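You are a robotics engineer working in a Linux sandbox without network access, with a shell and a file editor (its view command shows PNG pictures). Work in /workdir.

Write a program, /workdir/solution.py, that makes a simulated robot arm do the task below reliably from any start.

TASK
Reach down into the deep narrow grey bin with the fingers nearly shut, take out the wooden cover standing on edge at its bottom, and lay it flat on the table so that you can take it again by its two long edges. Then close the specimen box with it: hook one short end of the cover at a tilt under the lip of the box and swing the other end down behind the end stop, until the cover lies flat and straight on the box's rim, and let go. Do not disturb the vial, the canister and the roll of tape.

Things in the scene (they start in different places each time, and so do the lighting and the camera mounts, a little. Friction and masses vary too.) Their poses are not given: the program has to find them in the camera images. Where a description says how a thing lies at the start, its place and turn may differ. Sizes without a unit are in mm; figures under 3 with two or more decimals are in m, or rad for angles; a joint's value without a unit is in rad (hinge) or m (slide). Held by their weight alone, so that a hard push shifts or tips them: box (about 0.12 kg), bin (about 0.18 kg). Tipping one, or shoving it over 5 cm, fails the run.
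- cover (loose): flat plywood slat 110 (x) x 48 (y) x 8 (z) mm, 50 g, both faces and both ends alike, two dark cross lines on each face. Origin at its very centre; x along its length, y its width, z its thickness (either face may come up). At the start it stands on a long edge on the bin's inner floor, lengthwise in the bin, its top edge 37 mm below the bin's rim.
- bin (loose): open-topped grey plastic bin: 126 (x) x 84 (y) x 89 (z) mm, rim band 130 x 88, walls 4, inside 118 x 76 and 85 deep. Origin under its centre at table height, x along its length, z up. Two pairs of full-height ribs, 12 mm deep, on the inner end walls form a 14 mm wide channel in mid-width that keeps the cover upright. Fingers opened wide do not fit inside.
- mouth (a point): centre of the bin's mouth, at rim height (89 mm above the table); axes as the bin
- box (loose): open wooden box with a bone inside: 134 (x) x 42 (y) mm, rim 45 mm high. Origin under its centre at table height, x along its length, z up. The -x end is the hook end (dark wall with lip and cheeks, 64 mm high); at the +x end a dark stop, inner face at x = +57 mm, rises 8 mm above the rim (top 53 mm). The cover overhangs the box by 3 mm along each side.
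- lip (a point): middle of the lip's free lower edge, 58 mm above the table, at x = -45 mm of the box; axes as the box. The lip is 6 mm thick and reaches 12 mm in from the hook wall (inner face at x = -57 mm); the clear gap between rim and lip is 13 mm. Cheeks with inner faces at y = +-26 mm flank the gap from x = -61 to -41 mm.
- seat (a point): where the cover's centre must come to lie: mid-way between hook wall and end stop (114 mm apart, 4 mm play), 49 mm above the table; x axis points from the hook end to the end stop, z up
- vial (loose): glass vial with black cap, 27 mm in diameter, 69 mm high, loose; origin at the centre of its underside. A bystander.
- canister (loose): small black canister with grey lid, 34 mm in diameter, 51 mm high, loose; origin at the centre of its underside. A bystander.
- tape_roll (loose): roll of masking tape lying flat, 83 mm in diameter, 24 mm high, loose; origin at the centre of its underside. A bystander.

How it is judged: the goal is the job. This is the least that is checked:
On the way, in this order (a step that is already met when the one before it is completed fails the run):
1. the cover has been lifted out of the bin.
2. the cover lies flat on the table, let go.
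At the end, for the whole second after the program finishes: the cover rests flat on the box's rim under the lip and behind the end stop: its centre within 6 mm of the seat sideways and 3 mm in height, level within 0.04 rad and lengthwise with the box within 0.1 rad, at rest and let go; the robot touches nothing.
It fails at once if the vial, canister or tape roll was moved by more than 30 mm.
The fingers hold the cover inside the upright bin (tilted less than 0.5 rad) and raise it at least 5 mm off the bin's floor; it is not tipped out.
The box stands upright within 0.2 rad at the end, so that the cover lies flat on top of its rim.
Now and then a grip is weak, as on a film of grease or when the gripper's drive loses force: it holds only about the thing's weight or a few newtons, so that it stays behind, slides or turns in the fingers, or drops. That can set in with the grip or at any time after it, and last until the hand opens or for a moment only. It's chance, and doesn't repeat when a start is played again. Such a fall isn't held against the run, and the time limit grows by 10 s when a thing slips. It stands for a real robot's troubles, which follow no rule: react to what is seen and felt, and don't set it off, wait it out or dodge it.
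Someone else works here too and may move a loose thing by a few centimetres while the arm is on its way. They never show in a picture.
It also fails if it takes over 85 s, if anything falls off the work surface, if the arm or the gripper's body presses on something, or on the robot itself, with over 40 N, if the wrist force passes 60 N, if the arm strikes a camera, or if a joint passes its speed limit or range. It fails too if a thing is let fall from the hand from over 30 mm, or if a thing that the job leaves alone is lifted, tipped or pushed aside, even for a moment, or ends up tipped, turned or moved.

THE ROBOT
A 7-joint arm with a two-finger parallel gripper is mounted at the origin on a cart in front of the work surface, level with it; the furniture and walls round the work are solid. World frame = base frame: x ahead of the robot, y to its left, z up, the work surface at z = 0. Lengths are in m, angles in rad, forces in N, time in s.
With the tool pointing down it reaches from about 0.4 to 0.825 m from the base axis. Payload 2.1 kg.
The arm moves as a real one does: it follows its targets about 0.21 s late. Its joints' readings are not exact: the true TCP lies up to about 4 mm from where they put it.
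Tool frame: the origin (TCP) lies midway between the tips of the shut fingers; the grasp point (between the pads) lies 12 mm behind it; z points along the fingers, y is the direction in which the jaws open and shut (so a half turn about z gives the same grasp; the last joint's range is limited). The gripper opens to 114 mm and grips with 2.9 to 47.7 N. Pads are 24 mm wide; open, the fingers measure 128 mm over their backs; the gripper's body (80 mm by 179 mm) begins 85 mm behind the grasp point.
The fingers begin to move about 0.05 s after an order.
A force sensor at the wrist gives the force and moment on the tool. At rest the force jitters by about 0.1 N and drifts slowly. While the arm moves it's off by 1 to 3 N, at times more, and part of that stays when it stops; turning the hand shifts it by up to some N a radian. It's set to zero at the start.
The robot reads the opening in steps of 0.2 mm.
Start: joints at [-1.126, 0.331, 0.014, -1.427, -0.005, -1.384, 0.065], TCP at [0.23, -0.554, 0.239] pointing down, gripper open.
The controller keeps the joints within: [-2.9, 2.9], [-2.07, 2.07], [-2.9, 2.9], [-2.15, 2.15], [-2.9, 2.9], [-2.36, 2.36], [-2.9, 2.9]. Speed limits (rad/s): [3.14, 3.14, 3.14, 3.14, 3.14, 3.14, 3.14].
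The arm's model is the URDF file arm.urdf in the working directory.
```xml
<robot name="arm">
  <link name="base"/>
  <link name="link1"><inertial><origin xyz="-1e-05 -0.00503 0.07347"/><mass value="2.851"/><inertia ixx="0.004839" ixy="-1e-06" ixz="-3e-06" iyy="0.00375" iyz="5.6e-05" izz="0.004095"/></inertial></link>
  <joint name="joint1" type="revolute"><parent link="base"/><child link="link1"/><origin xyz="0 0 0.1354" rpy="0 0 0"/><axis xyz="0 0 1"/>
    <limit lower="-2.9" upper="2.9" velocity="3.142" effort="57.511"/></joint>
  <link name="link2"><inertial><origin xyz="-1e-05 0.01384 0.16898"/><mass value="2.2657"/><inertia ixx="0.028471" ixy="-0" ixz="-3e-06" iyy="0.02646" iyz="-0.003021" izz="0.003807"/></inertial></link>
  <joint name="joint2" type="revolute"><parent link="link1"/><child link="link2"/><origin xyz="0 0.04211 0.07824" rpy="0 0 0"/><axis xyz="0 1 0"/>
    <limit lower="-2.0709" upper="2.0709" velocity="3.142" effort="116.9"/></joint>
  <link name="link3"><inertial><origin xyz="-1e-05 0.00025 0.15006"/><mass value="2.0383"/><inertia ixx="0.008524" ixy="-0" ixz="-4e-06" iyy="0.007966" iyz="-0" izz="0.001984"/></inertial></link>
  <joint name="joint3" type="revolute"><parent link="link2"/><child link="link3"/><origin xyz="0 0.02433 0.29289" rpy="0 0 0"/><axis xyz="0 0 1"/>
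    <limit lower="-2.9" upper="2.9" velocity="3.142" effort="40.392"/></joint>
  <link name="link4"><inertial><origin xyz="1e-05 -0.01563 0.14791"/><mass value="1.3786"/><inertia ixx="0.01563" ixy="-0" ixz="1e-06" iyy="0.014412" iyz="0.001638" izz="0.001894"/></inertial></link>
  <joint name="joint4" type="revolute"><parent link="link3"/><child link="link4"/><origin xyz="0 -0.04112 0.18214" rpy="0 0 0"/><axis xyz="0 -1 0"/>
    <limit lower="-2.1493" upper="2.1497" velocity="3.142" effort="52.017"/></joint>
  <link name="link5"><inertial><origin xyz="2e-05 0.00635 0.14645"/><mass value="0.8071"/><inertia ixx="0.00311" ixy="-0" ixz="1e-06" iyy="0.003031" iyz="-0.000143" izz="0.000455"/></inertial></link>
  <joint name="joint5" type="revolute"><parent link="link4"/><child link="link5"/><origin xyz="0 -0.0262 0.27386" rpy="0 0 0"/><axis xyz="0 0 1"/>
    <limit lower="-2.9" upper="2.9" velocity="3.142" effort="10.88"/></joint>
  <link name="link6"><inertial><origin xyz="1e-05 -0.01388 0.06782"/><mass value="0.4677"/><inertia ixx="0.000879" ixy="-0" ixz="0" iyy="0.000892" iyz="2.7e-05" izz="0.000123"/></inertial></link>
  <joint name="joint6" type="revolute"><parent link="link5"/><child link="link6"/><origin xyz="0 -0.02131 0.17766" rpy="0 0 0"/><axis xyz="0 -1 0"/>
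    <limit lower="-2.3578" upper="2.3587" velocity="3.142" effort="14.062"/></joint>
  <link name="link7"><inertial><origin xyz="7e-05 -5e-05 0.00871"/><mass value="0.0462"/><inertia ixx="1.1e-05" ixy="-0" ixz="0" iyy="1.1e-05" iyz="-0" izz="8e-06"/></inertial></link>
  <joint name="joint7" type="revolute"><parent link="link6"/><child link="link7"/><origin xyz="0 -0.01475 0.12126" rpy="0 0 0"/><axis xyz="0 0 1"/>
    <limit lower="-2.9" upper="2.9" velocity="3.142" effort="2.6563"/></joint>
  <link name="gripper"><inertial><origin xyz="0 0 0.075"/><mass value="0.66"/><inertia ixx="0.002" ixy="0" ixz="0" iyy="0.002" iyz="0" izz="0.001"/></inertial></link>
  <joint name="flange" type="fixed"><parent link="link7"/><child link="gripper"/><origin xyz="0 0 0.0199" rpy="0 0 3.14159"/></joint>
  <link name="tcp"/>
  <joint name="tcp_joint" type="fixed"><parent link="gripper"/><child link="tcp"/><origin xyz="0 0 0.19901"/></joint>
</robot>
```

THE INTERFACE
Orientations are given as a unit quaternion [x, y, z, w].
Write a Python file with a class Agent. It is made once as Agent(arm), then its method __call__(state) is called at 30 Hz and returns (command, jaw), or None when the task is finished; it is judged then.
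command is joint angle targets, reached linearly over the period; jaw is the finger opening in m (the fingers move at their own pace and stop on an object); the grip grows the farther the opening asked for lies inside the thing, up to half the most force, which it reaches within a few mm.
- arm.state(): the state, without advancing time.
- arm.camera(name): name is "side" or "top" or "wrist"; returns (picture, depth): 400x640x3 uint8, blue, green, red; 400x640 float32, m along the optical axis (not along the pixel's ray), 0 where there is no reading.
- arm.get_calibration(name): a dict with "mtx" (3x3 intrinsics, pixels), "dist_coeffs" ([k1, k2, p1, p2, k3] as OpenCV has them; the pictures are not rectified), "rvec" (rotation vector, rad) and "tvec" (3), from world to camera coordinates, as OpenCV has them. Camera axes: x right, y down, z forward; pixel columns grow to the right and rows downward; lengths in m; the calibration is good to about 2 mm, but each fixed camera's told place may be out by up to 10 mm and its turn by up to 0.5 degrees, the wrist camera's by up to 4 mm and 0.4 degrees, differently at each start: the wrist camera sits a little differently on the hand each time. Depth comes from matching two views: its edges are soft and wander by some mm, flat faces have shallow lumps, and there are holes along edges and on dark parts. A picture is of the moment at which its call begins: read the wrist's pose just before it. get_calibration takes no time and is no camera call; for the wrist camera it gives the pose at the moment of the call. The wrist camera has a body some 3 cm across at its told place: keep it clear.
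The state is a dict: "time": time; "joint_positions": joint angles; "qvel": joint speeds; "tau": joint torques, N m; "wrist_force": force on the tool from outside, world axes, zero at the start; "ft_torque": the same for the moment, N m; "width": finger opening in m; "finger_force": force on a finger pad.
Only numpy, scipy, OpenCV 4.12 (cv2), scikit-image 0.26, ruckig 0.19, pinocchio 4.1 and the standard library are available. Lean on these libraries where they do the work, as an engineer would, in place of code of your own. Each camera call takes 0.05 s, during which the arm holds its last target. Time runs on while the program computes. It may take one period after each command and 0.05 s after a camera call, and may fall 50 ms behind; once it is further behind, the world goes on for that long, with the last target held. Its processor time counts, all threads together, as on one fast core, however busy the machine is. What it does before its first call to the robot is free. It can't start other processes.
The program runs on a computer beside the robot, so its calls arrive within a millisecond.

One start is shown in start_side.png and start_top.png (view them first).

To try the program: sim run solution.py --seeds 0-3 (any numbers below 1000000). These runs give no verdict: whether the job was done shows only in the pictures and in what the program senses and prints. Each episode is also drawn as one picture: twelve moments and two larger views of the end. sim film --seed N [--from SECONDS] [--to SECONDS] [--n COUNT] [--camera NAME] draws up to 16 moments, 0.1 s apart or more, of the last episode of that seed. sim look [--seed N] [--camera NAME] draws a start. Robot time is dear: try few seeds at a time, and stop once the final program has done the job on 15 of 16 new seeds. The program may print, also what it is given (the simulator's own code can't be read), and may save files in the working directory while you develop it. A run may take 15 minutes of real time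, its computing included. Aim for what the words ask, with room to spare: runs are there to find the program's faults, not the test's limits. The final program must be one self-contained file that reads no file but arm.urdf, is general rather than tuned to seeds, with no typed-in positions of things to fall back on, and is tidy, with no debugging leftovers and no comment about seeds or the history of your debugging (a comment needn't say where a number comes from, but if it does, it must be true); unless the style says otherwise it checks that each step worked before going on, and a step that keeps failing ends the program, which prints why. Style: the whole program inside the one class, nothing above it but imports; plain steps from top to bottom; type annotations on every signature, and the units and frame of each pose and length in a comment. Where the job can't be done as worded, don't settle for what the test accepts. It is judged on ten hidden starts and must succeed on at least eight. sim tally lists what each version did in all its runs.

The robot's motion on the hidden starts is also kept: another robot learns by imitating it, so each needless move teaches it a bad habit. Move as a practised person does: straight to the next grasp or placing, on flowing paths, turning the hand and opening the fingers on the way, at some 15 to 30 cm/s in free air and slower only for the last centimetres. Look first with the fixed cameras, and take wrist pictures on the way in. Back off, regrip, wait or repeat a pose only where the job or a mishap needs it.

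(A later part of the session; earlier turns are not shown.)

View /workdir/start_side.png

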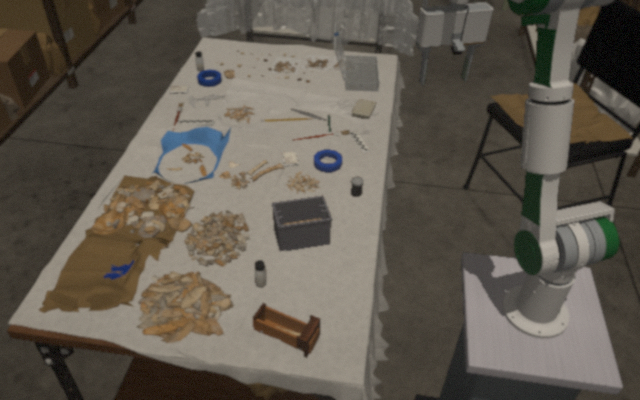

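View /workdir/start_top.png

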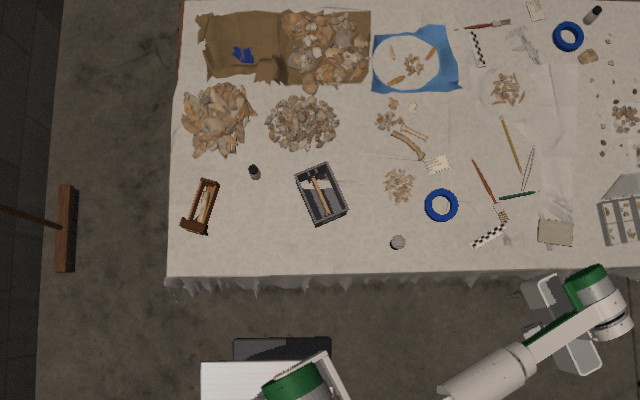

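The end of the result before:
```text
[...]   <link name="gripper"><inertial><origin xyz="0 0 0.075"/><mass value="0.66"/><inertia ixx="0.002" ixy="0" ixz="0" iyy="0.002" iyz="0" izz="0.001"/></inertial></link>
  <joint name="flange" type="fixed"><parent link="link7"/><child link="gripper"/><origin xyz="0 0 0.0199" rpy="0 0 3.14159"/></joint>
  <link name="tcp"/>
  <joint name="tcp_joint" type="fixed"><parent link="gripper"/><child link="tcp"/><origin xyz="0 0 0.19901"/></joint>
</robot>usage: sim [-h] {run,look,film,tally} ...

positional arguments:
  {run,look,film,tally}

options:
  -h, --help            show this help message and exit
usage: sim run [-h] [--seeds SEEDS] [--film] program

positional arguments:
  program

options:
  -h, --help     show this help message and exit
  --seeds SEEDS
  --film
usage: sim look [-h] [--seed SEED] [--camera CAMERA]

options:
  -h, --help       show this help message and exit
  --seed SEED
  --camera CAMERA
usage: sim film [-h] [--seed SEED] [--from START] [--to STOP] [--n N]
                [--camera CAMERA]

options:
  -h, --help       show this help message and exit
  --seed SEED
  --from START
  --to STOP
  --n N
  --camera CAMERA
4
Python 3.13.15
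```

```bash
cd /workdir; mkdir -p dev data; cat > dev/grab.py <<'E'
import numpy as np, pickle, time, os
class Agent:
    def __init__(self, arm):
        self.arm=arm
        d={}
        for n in ["top","side","wrist"]:
            d[n]=(arm.camera(n),arm.get_calibration(n))
        d['top2']=(arm.camera('top'),arm.get_calibration('top'))
        d['state']=arm.state()
        k=len([f for f in os.listdir('/workdir/data') if f.startswith('g')])
        pickle.dump(d,open(f'/workdir/data/g{k}_{os.getpid()}.pkl','wb'))
        print(d['state'])
        for n in ["top","side","wrist"]: print(n,d[n][1])
    def __call__(self,s):
        return None
E
sim run dev/grab.py --seeds 0-7; ls data pics; sim tally
```

```text
seed 0: ran (1.5 s)
  peaks (forces smoothed over 0.04 s; joint_speed as a share of its limit): {'wrist_N': 0.16, 'joint_speed': 0.0}
  printed:
    {'time': 0.2, 'joint_positions': array([-1.12701925e+00,  3.34765940e-01,  1.73359279e-02, -1.43149452e+00,
           -3.86505628e-06, -1.38362880e+00,  6.52330377e-02]), 'qvel': array([-0.00117472,  0.00334982, -0.00032317,  0.00130605,  0.00104947,
           -0.00044547,  0.00021137]), 'tau': array([ 1.12927775e-01, -1.91506723e+01, -8.30424366e-01,  1.00562719e+01,
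           -4.36742500e-01, -2.73849547e-01,  3.86513125e-03]), 'wrist_force': array([-0.31899831,  0.06100175, -0.21183019]), 'ft_torque': array([-0.00454061,  0.0033084 ,  0.0086754 ]), 'finger_force': 0.0, 'width': 0.113471}
    top {'mtx': array([[560.10757127,   0.        , 320.22301218],
           [  0.        , 560.10757127, 200.56884951],
           [  0.        ,   0.        ,   1.        ]]), 'dist_coeffs': array([-0.09839942,  0.        ,  0.        ,  0.        ,  0.        ]), 'rvec': array([ 2.12349721, -2.12364217,  0.20271271]), 'tvec': array([-0.11348795,  0.54198812,  1.29487997])}
    side {'mtx': array([[565.83269889,   0.        , 314.08702512],
           [  0.        , 565.83269889, 206.56899532],
           [  0.        ,   0.        ,   1.        ]]), 'dist_coeffs': array([0.00813883, 0.        , 0.        , 0.        , 0.        ]), 'rvec': array([ 0.20638842, -2.80435125,  1.24252035]), 'tvec': array([0.48681957, 0.19914091, 1.2169327 ])}
    wrist {'mtx': array([[379.54919239,   0.        , 321.31307082],
           [  0.        , 379.54919239, 200.57286252],
           [  0.        ,   0.        ,   1.        ]]), 'dist_coeffs': array([-0.08108922,  0.        ,  0.        ,  0.        ,  0.        ]), 'rvec': array([-0.601784  ,  2.99935368,  0.43748276]), 'tvec': array([0.02008992, 0.53708865, 0.58913914])}
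seed 1: ran (1.5 s)
  peaks (forces smoothed over 0.04 s; joint_speed as a share of its limit): {'wrist_N': 0.16, 'joint_speed': 0.0}
  printed:
    {'time': 0.2, 'joint_positions': array([-1.12702644e+00,  3.34771475e-01,  1.73396655e-02, -1.43149486e+00,
           -1.18250348e-05, -1.38362920e+00,  6.52282389e-02]), 'qvel': array([-0.00012971,  0.00086972,  0.00036743, -0.00083244,  0.00149633,
           -0.00231388,  0.00021139]), 'tau': array([ 1.09955513e-01, -1.91520193e+01, -8.31267696e-01,  1.00652978e+01,
           -4.38591814e-01, -2.89058458e-01,  1.09451810e-02]), 'wrist_force': array([-0.00213477, -0.00473504, -0.16543385]), 'ft_torque': array([ 0.00209846, -0.01429882,  0.01614476]), 'finger_force': 0.0, 'width': 0.113471}
    top {'mtx': array([[560.10757127,   0.        , 320.22301218],
           [  0.        , 560.10757127, 200.56884951],
           [  0.        ,   0.        ,   1.        ]]), 'dist_coeffs': array([-0.09839942,  0.        ,  0.        ,  0.        ,  0.        ]), 'rvec': array([ 2.11671129, -2.15697615,  0.17846103]), 'tvec': array([-0.11581488,  0.50642919,  1.30062342])}
    side {'mtx': array([[565.83269889,   0.        , 314.08702512],
           [  0.        , 565.83269889, 206.56899532],
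           [  0.        ,   0.        ,   1.        ]]), 'dist_coeffs': array([0.00813883, 0.        , 0.        , 0.        , 0.        ]), 'rvec': array([ 0.18157279, -2.82287121,  1.23277496]), 'tvec': array([0.48678763, 0.19639885, 1.24463829])}
    wrist {'mtx': array([[379.54919239,   0.        , 321.31307082],
           [  0.        , 379.54919239, 200.57286252],
           [  0.        ,   0.        ,   1.        ]]), 'dist_coeffs': array([-0.08108922,  0.        ,  0.        ,  0.        ,  0.        ]), 'rvec': array([-0.601784  ,  2.99935368,  0.43748276]), 'tvec': array([0.02009112, 0.53708817, 0.58914154])}
seed 2: ran (1.5 s)
  peaks (forces smoothed over 0.04 s; joint_speed as a share of its limit): {'wrist_N': 0.16, 'joint_speed': 0.0}
  printed:
    {'time': 0.2, 'joint_positions': array([-1.12702118e+00,  3.34763288e-01,  1.73367561e-02, -1.43149900e+00,
           -5.11115730e-06, -1.38362809e+00,  6.52297404e-02]), 'qvel': array([ 0.00159098,  0.00277629, -0.00140843, -0.00221358,  0.00241519,
           -0.00108905,  0.00014811]), 'tau': array([ 1.03266055e-01, -1.91400823e+01, -8.42636332e-01,  1.00537684e+01,
           -4.37999548e-01, -2.80747710e-01, -8.92885047e-03]), 'wrist_force': array([-0.18963752, -0.19817714, -0.38522081]), 'ft_torque': array([ 0.00773527, -0.00400025,  0.01748942]), 'finger_force': 0.0, 'width': 0.113471}
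    top {'mtx': array([[560.10757127,   0.        , 320.22301218],
           [  0.        , 560.10757127, 200.56884951],
           [  0.        ,   0.        ,   1.        ]]), 'dist_coeffs': array([-0.09839942,  0.        ,  0.        ,  0.        ,  0.        ]), 'rvec': array([ 2.08870337, -2.15335013,  0.1903653 ]), 'tvec': array([-0.10822539,  0.53162247,  1.32513982])}
    side {'mtx': array([[565.83269889,   0.        , 314.08702512],
           [  0.        , 565.83269889, 206.56899532],
           [  0.        ,   0.        ,   1.        ]]), 'dist_coeffs': array([0.00813883, 0.        , 0.        , 0.        , 0.        ]), 'rvec': array([ 0.19491195, -2.80681619,  1.21037737]), 'tvec': array([0.52367012, 0.18519123, 1.22808547])}
    wrist {'mtx': array([[379.54919239,   0.        , 321.31307082],
           [  0.        , 379.54919239, 200.57286252],
           [  0.        ,   0.        ,   1.        ]]), 'dist_coeffs': array([-0.08108922,  0.        ,  0.        ,  0.        ,  0.        ]), 'rvec': array([-0.601784  ,  2.99935368,  0.43748276]), 'tvec': array([0.02008947, 0.5370834 , 0.58914472])}
seed 3: ran (1.5 s)
  peaks (forces smoothed over 0.04 s; joint_speed as a share of its limit): {'wrist_N': 0.16, 'joint_speed': 0.0}
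  printed:
    {'time': 0.2, 'joint_positions': array([-1.12702530e+00,  3.34769851e-01,  1.73348812e-02, -1.43149912e+00,
           -7.03956172e-06, -1.38363048e+00,  6.52268323e-02]), 'qvel': array([ 7.23988602e-04,  3.37346836e-03, -1.74417529e-05, -4.76023868e-03,
            2.43045571e-03,  4.17521638e-04,  1.37920599e-03]), 'tau': array([ 1.08023415e-01, -1.91578388e+01, -8.17840012e-01,  1.00481459e+01,
           -4.30471066e-01, -3.03000492e-01, -5.38139602e-03]), 'wrist_force': array([-0.191023  , -0.16580603,  0.14991938]), 'ft_torque': array([0.00260491, 0.0230458 , 0.01056095]), 'finger_force': 0.0, 'width': 0.113471}
    top {'mtx': array([[560.10757127,   0.        , 320.22301218],
           [  0.        , 560.10757127, 200.56884951],
           [  0.        ,   0.        ,   1.        ]]), 'dist_coeffs': array([-0.09839942,  0.        ,  0.        ,  0.        ,  0.        ]), 'rvec': array([ 2.11802537, -2.14446116,  0.18104884]), 'tvec': array([-0.12228625,  0.52401284,  1.32386539])}
    side {'mtx': array([[565.83269889,   0.        , 314.08702512],
           [  0.        , 565.83269889, 206.56899532],
           [  0.        ,   0.        ,   1.        ]]), 'dist_coeffs': array([0.00813883, 0.        , 0.        , 0.        , 0.        ]), 'rvec': array([ 0.28560055, -2.81558228,  1.22242908]), 'tvec': array([0.49310326, 0.21385944, 1.22616996])}
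    wrist {'mtx': array([[379.54919239,   0.        , 321.31307082],
           [  0.        , 379.54919239, 200.57286252],
           [  0.        ,   0.        ,   1.        ]]), 'dist_coeffs': array([-0.08108922,  0.        ,  0.        ,  0.        ,  0.        ]), 'rvec': array([-0.601784  ,  2.99935368,  0.43748276]), 'tvec': array([0.0200896 , 0.53708737, 0.58914017])}
seed 4: ran (1.5 s)
  peaks (forces smoothed over 0.04 s; joint_speed as a share of its limit): {'wrist_N': 0.16, 'joint_speed': 0.0}
  printed:
    {'time': 0.2, 'joint_positions': array([-1.12702656e+00,  3.34764262e-01,  1.73383114e-02, -1.43149775e+00,
           -1.36450930e-05, -1.38362810e+00,  6.52270483e-02]), 'qvel': array([-0.00162231,  0.00175208, -0.00258158, -0.00328129,  0.00350133,
           -0.00099485,  0.00045421]), 'tau': array([  0.11683024, -19.14970371,  -0.82303   ,  10.05577325,
            -0.43068548,  -0.29159602,   0.02521706]), 'wrist_force': array([ 0.22464705, -0.15067104, -0.06748741]), 'ft_torque': array([ 0.00625512,  0.00638252, -0.00494628]), 'finger_force': 0.0, 'width': 0.113471}
    top {'mtx': array([[560.10757127,   0.        , 320.22301218],
           [  0.        , 560.10757127, 200.56884951],
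           [  0.        ,   0.        ,   1.        ]]), 'dist_coeffs': array([-0.09839942,  0.        ,  0.        ,  0.        ,  0.        ]), 'rvec': array([ 2.08682784, -2.16090244,  0.20879952]), 'tvec': array([-0.11548037,  0.54402005,  1.28080663])}
    side {'mtx': array([[565.83269889,   0.        , 314.08702512],
           [  0.        , 565.83269889, 206.56899532],
           [  0.        ,   0.        ,   1.        ]]), 'dist_coeffs': array([0.00813883, 0.        , 0.        , 0.        , 0.        ]), 'rvec': array([ 0.28107906, -2.80811853,  1.24632996]), 'tvec': array([0.49501525, 0.2374278 , 1.2313016 ])}
    wrist {'mtx': array([[379.54919239,   0.        , 321.31307082],
           [  0.        , 379.54919239, 200.57286252],
           [  0.        ,   0.        ,   1.        ]]), 'dist_coeffs': array([-0.08108922,  0.        ,  0.        ,  0.        ,  0.        ]), 'rvec': array([-0.601784  ,  2.99935368,  0.43748276]), 'tvec': array([0.02009228, 0.53708941, 0.58914183])}
seed 5: ran (1.5 s)
  peaks (forces smoothed over 0.04 s; joint_speed as a share of its limit): {'wrist_N': 0.16, 'joint_speed': 0.0}
  printed:
    {'time': 0.2, 'joint_positions': array([-1.12702412e+00,  3.34767935e-01,  1.73369060e-02, -1.43149866e+00,
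           -1.22211040e-05, -1.38362698e+00,  6.52311943e-02]), 'qvel': array([ 0.00095888,  0.00285315, -0.00160837, -0.00340645, -0.00076886,
           -0.00154733,  0.00089281]), 'tau': array([ 1.05692963e-01, -1.91465792e+01, -8.03464543e-01,  1.00656472e+01,
           -4.49492220e-01, -2.89519087e-01,  4.51023282e-04]), 'wrist_force': array([ 0.07037305, -0.24253264,  0.15967279]), 'ft_torque': array([-0.00796287, -0.00667794, -0.00550729]), 'finger_force': 0.0, 'width': 0.113471}
    top {'mtx': array([[560.10757127,   0.        , 320.22301218],
           [  0.        , 560.10757127, 200.56884951],
           [  0.        ,   0.        ,   1.        ]]), 'dist_coeffs': array([-0.09839942,  0.        ,  0.        ,  0.        ,  0.        ]), 'rvec': array([ 2.09565585, -2.14279717,  0.21166898]), 'tvec': array([-0.1176089 ,  0.53278574,  1.31325263])}
    side {'mtx': array([[565.83269889,   0.        , 314.08702512],
           [  0.        , 565.83269889, 206.56899532],
           [  0.        ,   0.        ,   1.        ]]), 'dist_coeffs': array([0.00813883, 0.        , 0.        , 0.        , 0.        ]), 'rvec': array([ 0.16427544, -2.82622108,  1.20620286]), 'tvec': array([0.50157663, 0.16901088, 1.22888146])}
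    wrist {'mtx': array([[379.54919239,   0.        , 321.31307082],
           [  0.        , 379.54919239, 200.57286252],
           [  0.        ,   0.        ,   1.        ]]), 'dist_coeffs': array([-0.08108922,  0.        ,  0.        ,  0.        ,  0.        ]), 'rvec': array([-0.601784  ,  2.99935368,  0.43748276]), 'tvec': array([0.02008857, 0.53708366, 0.58914303])}
seed 6: ran (1.5 s)
  peaks (forces smoothed over 0.04 s; joint_speed as a share of its limit): {'wrist_N': 0.16, 'joint_speed': 0.0}
  printed:
    {'time': 0.2, 'joint_positions': array([-1.12702655e+00,  3.34768610e-01,  1.73346610e-02, -1.43149128e+00,
           -7.21002863e-06, -1.38362422e+00,  6.52317971e-02]), 'qvel': array([-1.66661612e-03,  2.46777867e-03,  1.89078805e-04, -3.83705646e-03,
           -4.97318311e-05, -5.90682323e-04,  7.68936470e-04]), 'tau': array([ 1.23032701e-01, -1.91594880e+01, -8.24764418e-01,  1.00621407e+01,
           -4.25749733e-01, -2.87715293e-01,  3.81597801e-04]), 'wrist_force': array([-0.21776622,  0.06731252, -0.13797628]), 'ft_torque': array([ 0.00318276,  0.00187717, -0.00222285]), 'finger_force': 0.0, 'width': 0.113471}
    top {'mtx': array([[560.10757127,   0.        , 320.22301218],
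           [  0.        , 560.10757127, 200.56884951],
           [  0.        ,   0.        ,   1.        ]]), 'dist_coeffs': array([-0.09839942,  0.        ,  0.        ,  0.        ,  0.        ]), 'rvec': array([ 2.15269916, -2.0989774 ,  0.19240647]), 'tvec': array([-0.149244  ,  0.51332473,  1.32472755])}
    side {'mtx': array([[565.83269889,   0.        , 314.08702512],
           [  0.        , 565.83269889, 206.56899532],
           [  0.        ,   0.        ,   1.        ]]), 'dist_coeffs': array([0.00813883, 0.        , 0.        , 0.        , 0.        ]), 'rvec': array([ 0.22935975, -2.82112597,  1.19863194]), 'tvec': array([0.49547804, 0.18800551, 1.2365974 ])}
    wrist {'mtx': array([[379.54919239,   0.        , 321.31307082],
           [  0.        , 379.54919239, 200.57286252],
           [  0.        ,   0.        ,   1.        ]]), 'dist_coeffs': array([-0.08108922,  0.        ,  0.        ,  0.        ,  0.        ]), 'rvec': array([-0.601784  ,  2.99935368,  0.43748276]), 'tvec': array([0.02009079, 0.53708829, 0.58914089])}
seed 7: ran (1.5 s)
  peaks (forces smoothed over 0.04 s; joint_speed as a share of its limit): {'wrist_N': 0.16, 'joint_speed': 0.0}
  printed:
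    {'time': 0.2, 'joint_positions': array([-1.12702661e+00,  3.34766384e-01,  1.73293277e-02, -1.43149633e+00,
           -1.31710366e-05, -1.38362514e+00,  6.52282168e-02]), 'qvel': array([-0.00252131,  0.00420246, -0.00012341, -0.00361438,  0.00278361,
           -0.00212025, -0.00048055]), 'tau': array([ 1.08214303e-01, -1.91513686e+01, -8.25308126e-01,  1.00550458e+01,
           -4.42586580e-01, -3.03231338e-01,  2.50929277e-03]), 'wrist_force': array([-0.06944173, -0.04548834,  0.01041672]), 'ft_torque': array([ 0.01249239, -0.01195709,  0.00081486]), 'finger_force': 0.0, 'width': 0.113471}
    top {'mtx': array([[560.10757127,   0.        , 320.22301218],
           [  0.        , 560.10757127, 200.56884951],
           [  0.        ,   0.        ,   1.        ]]), 'dist_coeffs': array([-0.09839942,  0.        ,  0.        ,  0.        ,  0.        ]), 'rvec': array([ 2.1287092 , -2.15359887,  0.21635873]), 'tvec': array([-0.14292263,  0.52026678,  1.28952272])}
    side {'mtx': array([[565.83269889,   0.        , 314.08702512],
           [  0.        , 565.83269889, 206.56899532],
           [  0.        ,   0.        ,   1.        ]]), 'dist_coeffs': array([0.00813883, 0.        , 0.        , 0.        , 0.        ]), 'rvec': array([ 0.26905551, -2.80900225,  1.2403569 ]), 'tvec': array([0.48739479, 0.22211744, 1.19885997])}
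    wrist {'mtx': array([[379.54919239,   0.        , 321.31307082],
           [  0.        , 379.54919239, 200.57286252],
           [  0.        ,   0.        ,   1.        ]]), 'dist_coeffs': array([-0.08108922,  0.        ,  0.        ,  0.        ,  0.        ]), 'rvec': array([-0.601784  ,  2.99935368,  0.43748276]), 'tvec': array([0.02009327, 0.53709007, 0.58914256])}
8 run
data:
g0_927.pkl
g1_920.pkl
g2_925.pkl
g3_926.pkl
g4_958.pkl
g5_961.pkl
g6_963.pkl
g7_967.pkl

pics:
version 1, dev/grab.py: 8 runs, on seeds 0-7; peak wrist force 0 N, highest fall 0 mm, largest shift of a thing to be left alone 0 mm
The program as it stands hasn't run.
```

```bash
cd /workdir; cat > dev/v.py <<'E'
import pickle,glob,cv2,numpy as np
fs=sorted(glob.glob('data/g*.pkl'))
D=[pickle.load(open(f,'rb')) for f in fs]
t=[cv2.resize(d['top'][0][0][90:300,150:520],None,fx=2,fy=2,interpolation=cv2.INTER_CUBIC) for d in D]
cv2.imwrite('pics/a.png',np.vstack([np.hstack(t[i:i+2]) for i in range(0,8,2)]))
d=D[0]
def col(z,a,b): 
    c=cv2.applyColorMap((np.clip((z-a)/(b-a),0,1)*255).astype(np.uint8),cv2.COLORMAP_TURBO); c[z==0]=0; return c
cv2.imwrite('pics/b.png',np.vstack([np.hstack([d[n][0][0],col(d[n][0][1],a,b)]) for n,a,b in [('top',1.1,1.45),('side',.7,1.8),('wrist',0.05,.6)]]))
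for n in ['top','side','wrist']:
    c=d[n][1];R=cv2.Rodrigues(c['rvec'])[0];print(n,-R.T@c['tvec'],R.T)
E
python3 dev/v.py
```

View /workdir/pics/a.png

View /workdir/pics/b.png

```text
top [ 0.28940224 -0.12954648  1.39342277] [[-1.21740555e-02 -9.85320289e-01  1.70281299e-01]
 [-9.99922316e-01  1.24517059e-02  5.62649608e-04]
 [-2.67468274e-03 -1.70261222e-01 -9.85395333e-01]]
side [0.35910335 0.83259528 0.98499204] [[-0.98111867 -0.14576766  0.12711391]
 [-0.19240009  0.66863722 -0.7182663 ]
 [ 0.01970691 -0.7291612  -0.68405817]]
wrist [ 0.2793388  -0.62303666  0.41200452] [[-0.92288794 -0.37050221 -0.10490932]
 [-0.38503227  0.88414863  0.26463438]
 [-0.00529219  0.28462135 -0.95862541]]
```

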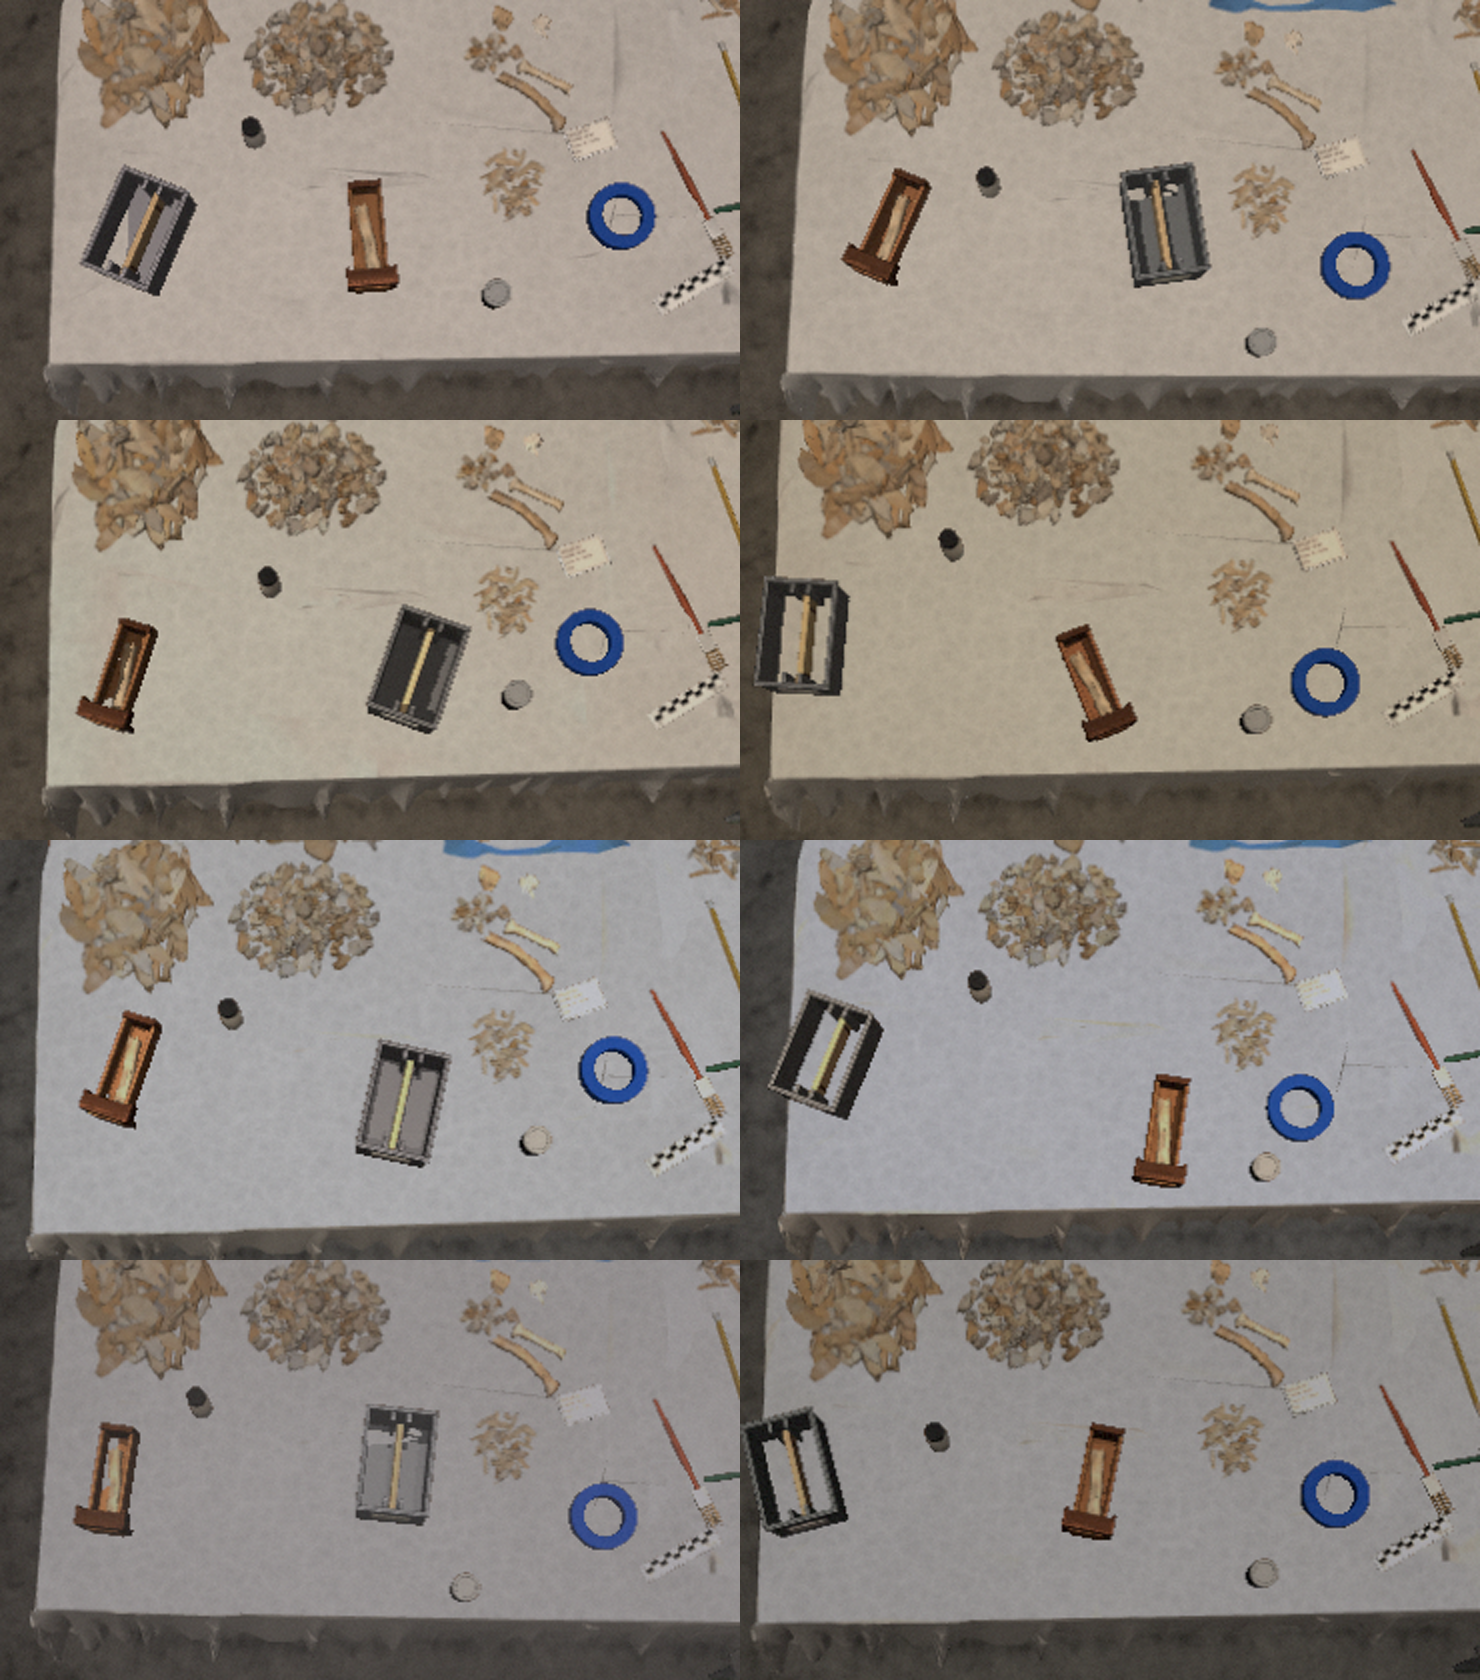

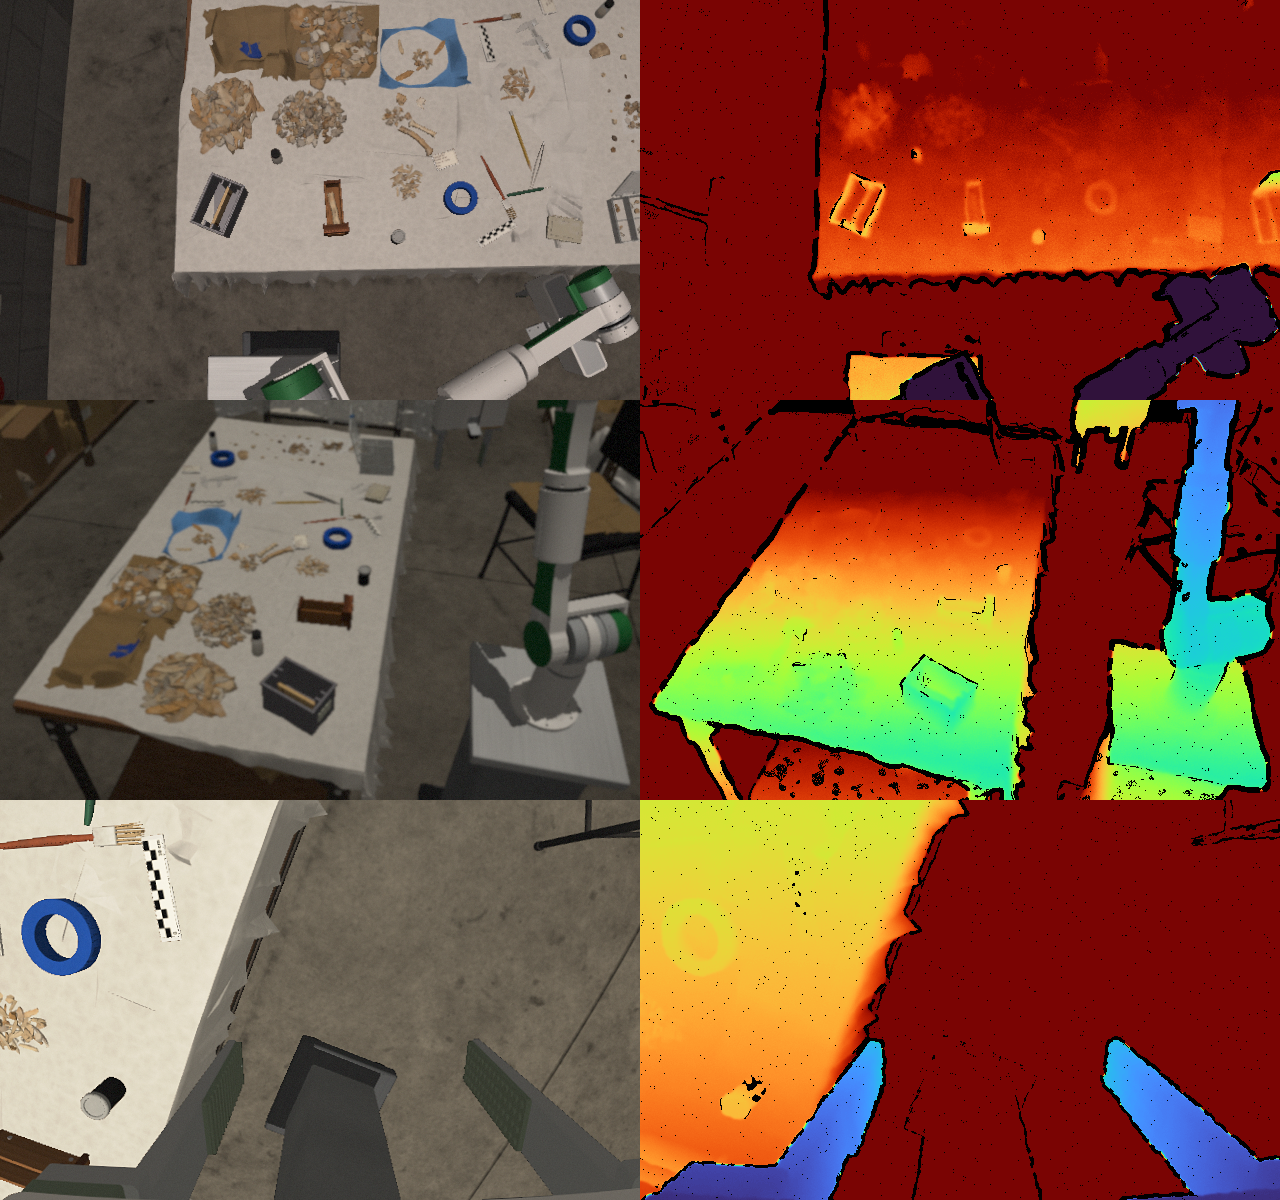

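```bash
cd /workdir; cat > dev/v2.py <<'E'
import pickle,glob,cv2,numpy as np, pinocchio as pin
np.set_printoptions(precision=4,suppress=True,linewidth=150)
fs=sorted(glob.glob('data/g*.pkl'))
D=[pickle.load(open(f,'rb')) for f in fs]
m=pin.buildModelFromUrdf('arm.urdf');dd=m.createData();fid=m.getFrameId('tcp')
def fk(q): pin.framesForwardKinematics(m,dd,q); return dd.oMf[fid].homogeneous.copy()
def camT(c):
    T=np.eye(4);R=cv2.Rodrigues(c['rvec'])[0];T[:3,:3]=R.T;T[:3,3]=-R.T@c['tvec'];return T
def cloud(z,c,T):
    u,v=np.meshgrid(np.arange(640.),np.arange(400.))
    n=cv2.undistortPoints(np.stack([u,v],-1).reshape(-1,1,2),c['mtx'],c['dist_coeffs']).reshape(400,640,2)
    P=np.dstack([n*z[...,None],z]);return P@T[:3,:3].T+T[:3,3]
d=D[0];T=fk(d['state']['joint_positions']);print(T);X=np.linalg.inv(T)@camT(d['wrist'][1]);print(X)
t=[cv2.resize(d['wrist'][0][0][220:400,140:580],None,fx=2,fy=2,interpolation=cv2.INTER_CUBIC) for d in D]
cv2.imwrite('pics/a.png',np.vstack([np.hstack(t[i:i+2]) for i in range(0,8,2)]))
H=[]
for d in D:
    P=cloud(d['top'][0][1],d['top'][1],camT(d['top'][1]))
    ok=(d['top'][0][1]>0)&(abs(P[...,2])<.03)&(P[...,0]>.4)&(P[...,0]<.7)&(abs(P[...,1])<.4)
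    A=np.c_[P[ok][:,:2],np.ones(ok.sum())];z=P[ok][:,2];k=np.ones(len(z),bool)
    for i in range(5):
        c=np.linalg.lstsq(A[k],z[k],rcond=None)[0];r=z-A@c;k=abs(r)<2*r[k].std()+.001
    print(c,r[k].std())
    h=P[...,2]-P[...,0]*c[0]-P[...,1]*c[1]-c[2]
    im=cv2.applyColorMap((np.clip((h+.01)/.11,0,1)*255).astype(np.uint8),cv2.COLORMAP_TURBO);im[d['top'][0][1]==0]=0
    H.append(cv2.resize(im[90:300,150:520],None,fx=2,fy=2,interpolation=cv2.INTER_NEAREST))
cv2.imwrite('pics/b.png',np.vstack([np.hstack(H[i:i+2]) for i in range(0,6,2)]))
for uv in [(178,275),(400,270),(220,205),(335,208),(183,100),(220,150),(405,180),(310,145)]: 
    d=D[0];P=cloud(d['top'][0][1],d['top'][1],camT(d['top'][1]));print(uv,P[uv[1]-4,uv[0]+3])
E
python3 dev/v2.py
```

View /workdir/pics/a.png

View /workdir/pics/b.png

```text
[[ 0.3848 -0.923   0.0014  0.232 ]
 [-0.923  -0.3847  0.0099 -0.5516]
 [-0.0086 -0.0051 -0.9999  0.2339]
 [ 0.      0.      0.      1.    ]]
[[ 0.0003 -0.9611 -0.2764  0.0826]
 [ 1.      0.0004 -0.0001 -0.0171]
 [ 0.0002 -0.2764  0.9611 -0.1788]
 [ 0.      0.      0.      1.    ]]
[-0.002  -0.0047  0.0069] 0.003520039559539215
[-0.0041  0.0032  0.0132] 0.0034309787032689686
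[0.004  0.0049 0.0089] 0.003526708262854801
[-0.0006  0.0098  0.0032] 0.0033507627148180886
[ 0.001   0.0013 -0.0032] 0.0034890391623188023
[-0.0011 -0.     -0.0063] 0.003537393991571916
[ 0.0032 -0.0031  0.0084] 0.0034837271225742015
[0.0058 0.0005 0.0048] 0.0032920921875085342
(178, 275) [0.3563 0.2191 0.0046]
(400, 270) [ 0.3623 -0.331   0.0083]
(220, 205) [0.5235 0.1087 0.0497]
(335, 208) [ 0.5188 -0.1731  0.0125]
(183, 100) [0.8108 0.2192 0.0095]
(220, 150) [0.673  0.1182 0.0114]
(405, 180) [ 0.5884 -0.3514  0.0118]
(310, 145) [ 0.6822 -0.1122  0.0135]
```

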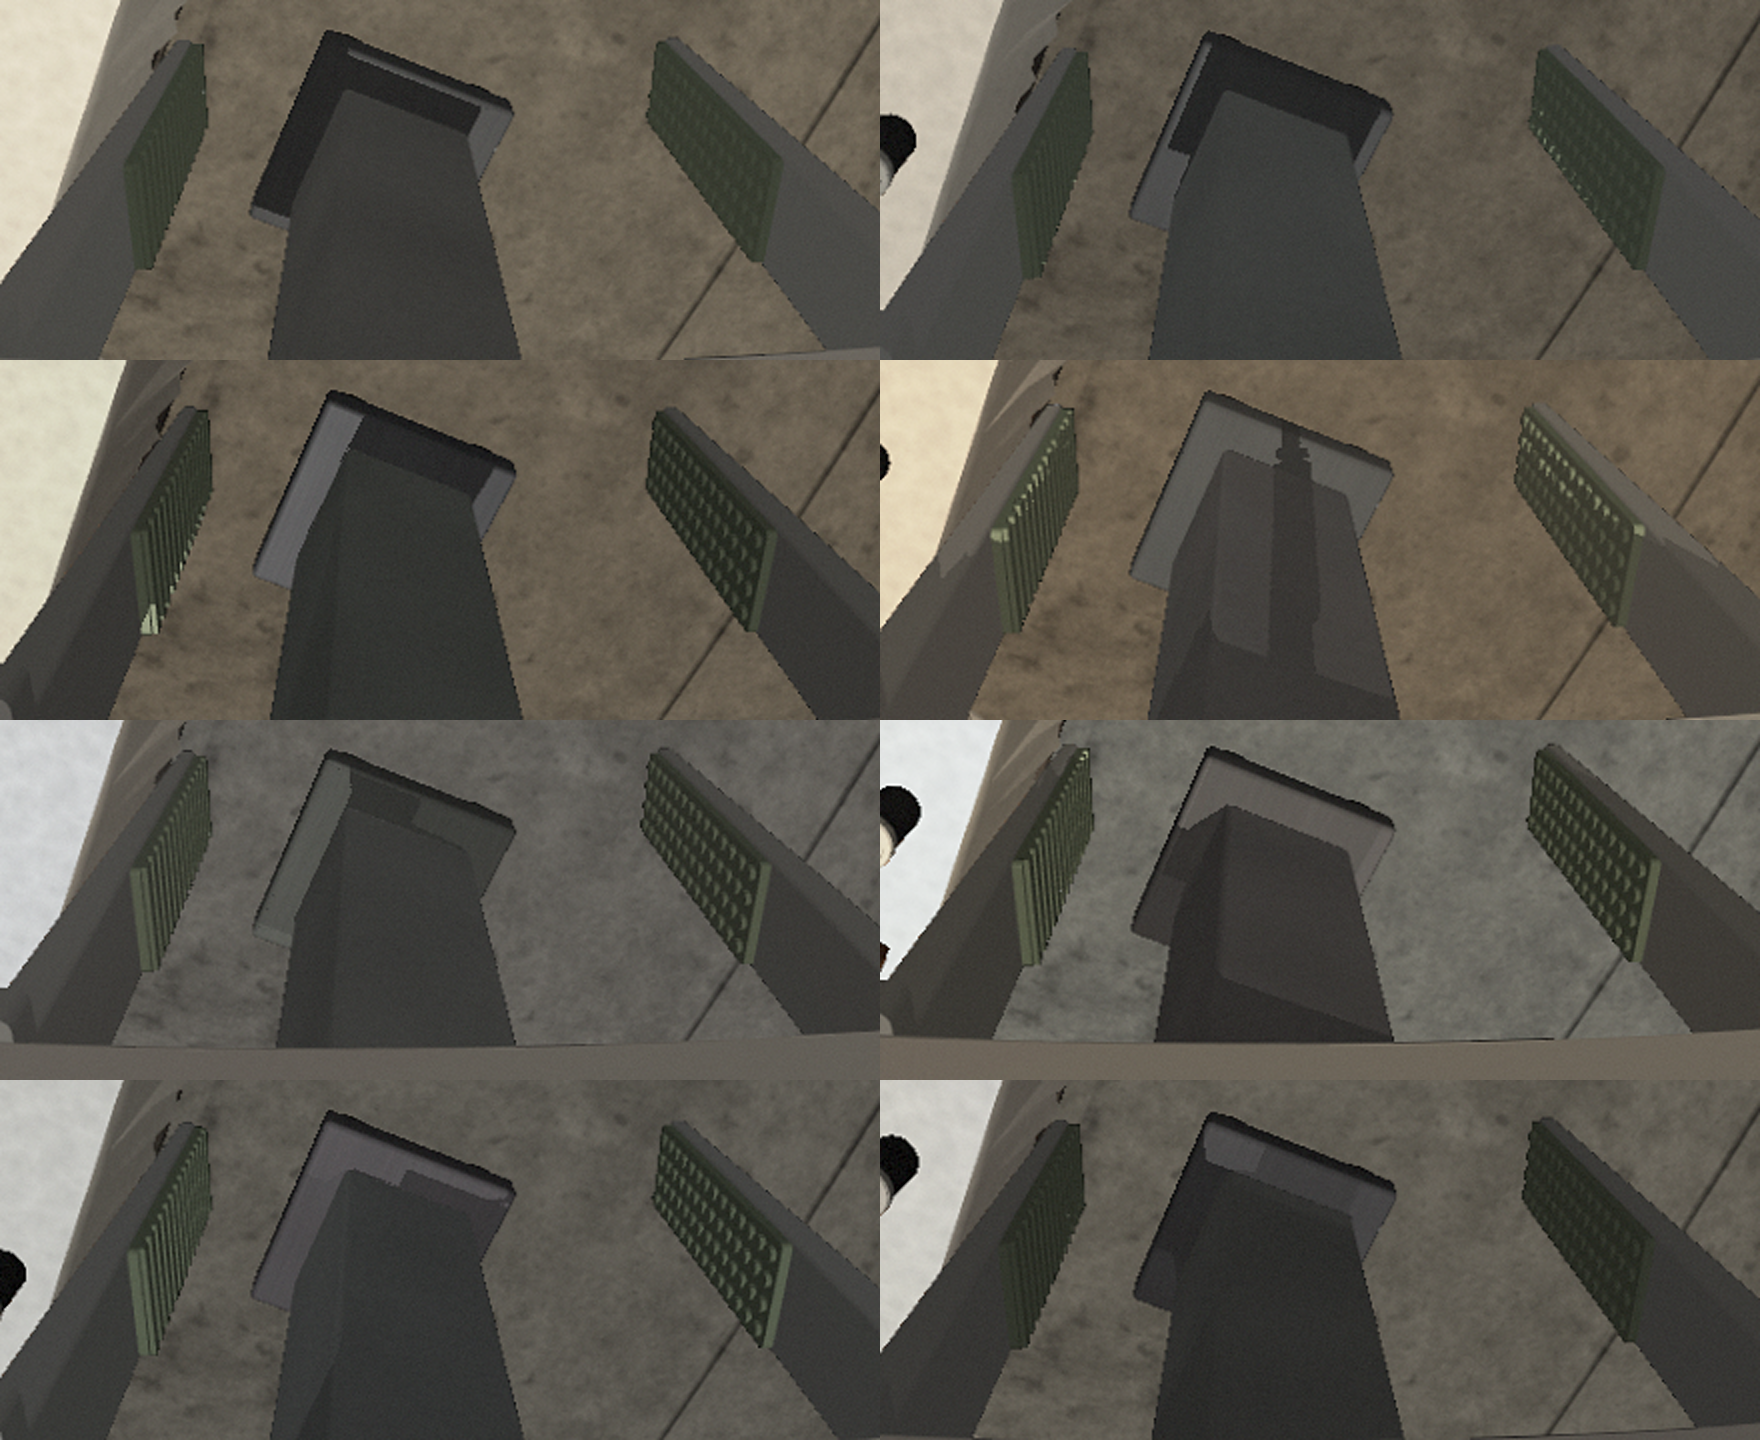

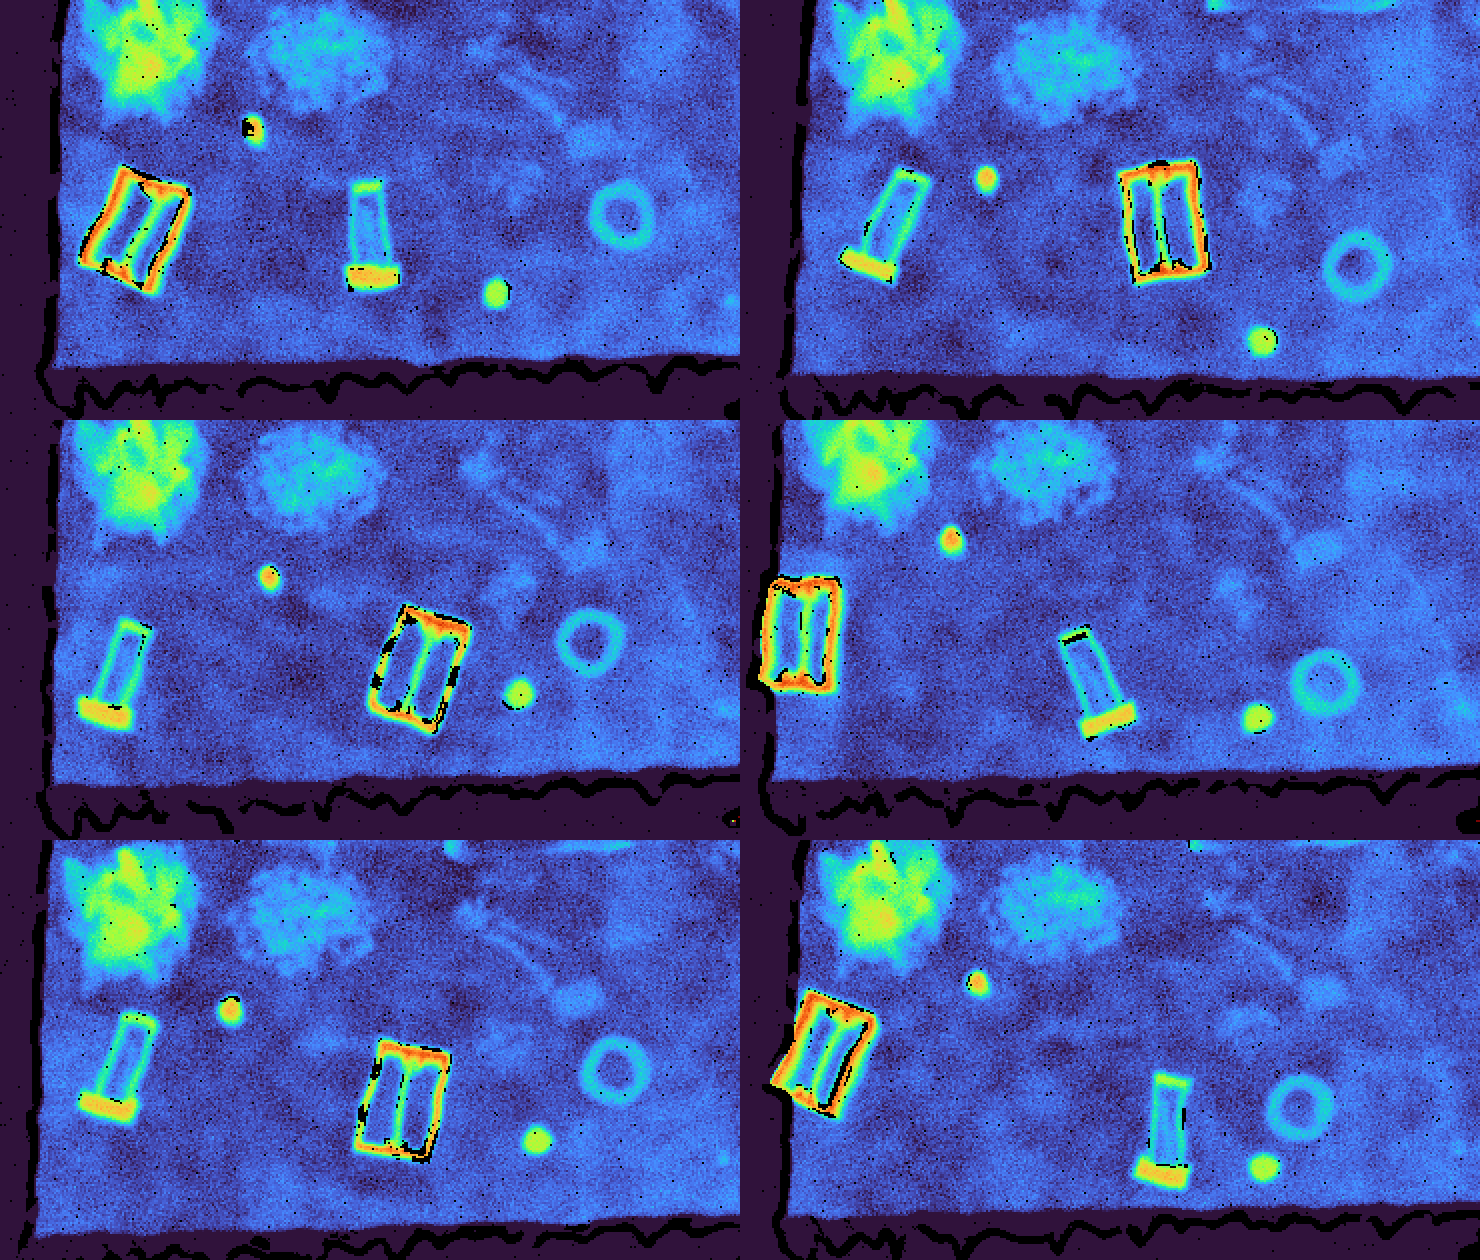

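```bash
cd /workdir; cat > dev/explore.py <<'E'
import numpy as np, pickle, time, os, cv2, pinocchio as pin, ruckig
from scipy.spatial.transform import Rotation as Rot
class Agent:
    def __init__(self, arm):
        self.arm=arm
        self.m=pin.buildModelFromUrdf('arm.urdf');self.d=self.m.createData();self.f=self.m.getFrameId('tcp')
        self.log=[];self.pics=[]
        self.s=arm.state();self.q=self.s['joint_positions'].copy()
        T=self.fk(self.q);e=Rot.from_matrix(T[:3,:3]@np.diag([1,-1,-1.])).as_euler('ZYX')
        self.otg=ruckig.Ruckig(6,1/30);self.i=ruckig.InputParameter(6);self.o=ruckig.OutputParameter(6)
        self.i.current_position=list(T[:3,3])+list(e);self.i.synchronization=ruckig.Synchronization.Phase
        self.jaw=.114
        self.g=self.run()
    def fk(self,q): pin.framesForwardKinematics(self.m,self.d,q); return self.d.oMf[self.f].homogeneous.copy()
    def ik(self,p,q):
        M=pin.SE3(Rot.from_euler('ZYX',p[3:]).as_matrix()@np.diag([1,-1,-1.]),np.array(p[:3]))
        for k in range(4):
            J=pin.computeFrameJacobian(self.m,self.d,q,self.f,pin.LOCAL);pin.framesForwardKinematics(self.m,self.d,q)
            e=pin.log6(self.d.oMf[self.f].actInv(M)).vector
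            q=q+J.T@np.linalg.solve(J@J.T+1e-6*np.eye(6),e)
        return q
    def go(self,p,v=.25,wait=15,shots=0):
        self.i.target_position=list(p);self.i.max_velocity=[v]*3+[1.2]*3;self.i.max_acceleration=[.8]*3+[3]*3;self.i.max_jerk=[5]*3+[20]*3
        k=0
        while True:
            r=self.otg.update(self.i,self.o);self.o.pass_to_input(self.i)
            self.q=self.ik(self.o.new_position,self.q);yield
            k+=1
            if shots and k%shots==0: self.snap('moving')
            if r==ruckig.Result.Finished:break
        for k in range(wait): yield
    def snap(self,tag,n='wrist'):
        s=self.arm.state();c=self.arm.get_calibration(n);im,z=self.arm.camera(n)
        self.pics.append(dict(tag=tag,n=n,s=s,c=c,im=im,z=z,T=self.fk(s['joint_positions'])))
    def run(self):
        self.snap('top','top')
        binp=[.523,.105,-.42];box=[.52,-.175,.05]
        yield from self.go([.48,-.2,.2,0,0,0],wait=0,shots=15)
        yield from self.go([binp[0],binp[1],.16,binp[2],0,0],shots=12);self.snap('bin')
        self.jaw=.03
        yield from self.go([binp[0],binp[1],.11,binp[2],0,0],wait=25);self.snap('bin');self.snap('top','top');self.snap('side','side')
        yield from self.go([.48,-.04,.11,0,0,0]);self.snap('table')
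        for w in [0,.008,.048,.07,.114]:
            self.jaw=w
            yield from self.go([.48,-.04,.11,0,0,0],wait=25);self.snap('table')
        self.jaw=.06
        yield from self.go([.48,-.04,.012,0,0,0]);self.snap('low');self.snap('side','side')
        for k in range(150):
            yield from self.go([.48,-.04,.012-k*.0003,0,0,0],wait=0)
            if self.s['wrist_force'][2]>8:break
        for k in range(15): yield
        self.snap('touch')
        yield from self.go([.48,-.04,.12,0,0,0])
        yield from self.go([box[0],box[1],.12,box[2],0,0]);self.snap('box')
        self.jaw=.07
        yield from self.go([box[0]+.015,box[1],.07,box[2],0,0]);self.snap('box')
        yield from self.go([box[0]+.015,box[1],.1,box[2]+1.5,0,0]);self.snap('box');self.snap('side','side')
        yield from self.go([box[0]+.015,box[1],.1,box[2]-.7,0,0]);self.snap('box')
        yield from self.go([.5,-.04,.2,0,0,0.8]);self.snap('tilt');self.snap('side','side');self.snap('top','top')
    def __call__(self,s):
        self.s=s
        try: next(self.g)
        except StopIteration:
            pickle.dump((self.log,self.pics),open('/workdir/data/ex.pkl','wb'));return None
        self.log.append((s,self.q.copy(),self.jaw))
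        return self.q,self.jaw
E
sim run dev/explore.py --seeds 0; ls pics
```

```text
seed 0: ran (34.32 s)
  peaks (forces smoothed over 0.04 s; joint_speed as a share of its limit): {'wrist_N': 11.74, 'joint_speed': 0.58}
seed 0 drawn, picture: /workdir/pics/film_9_0.png
1 run
a.png
b.png
film_9_0.png
```

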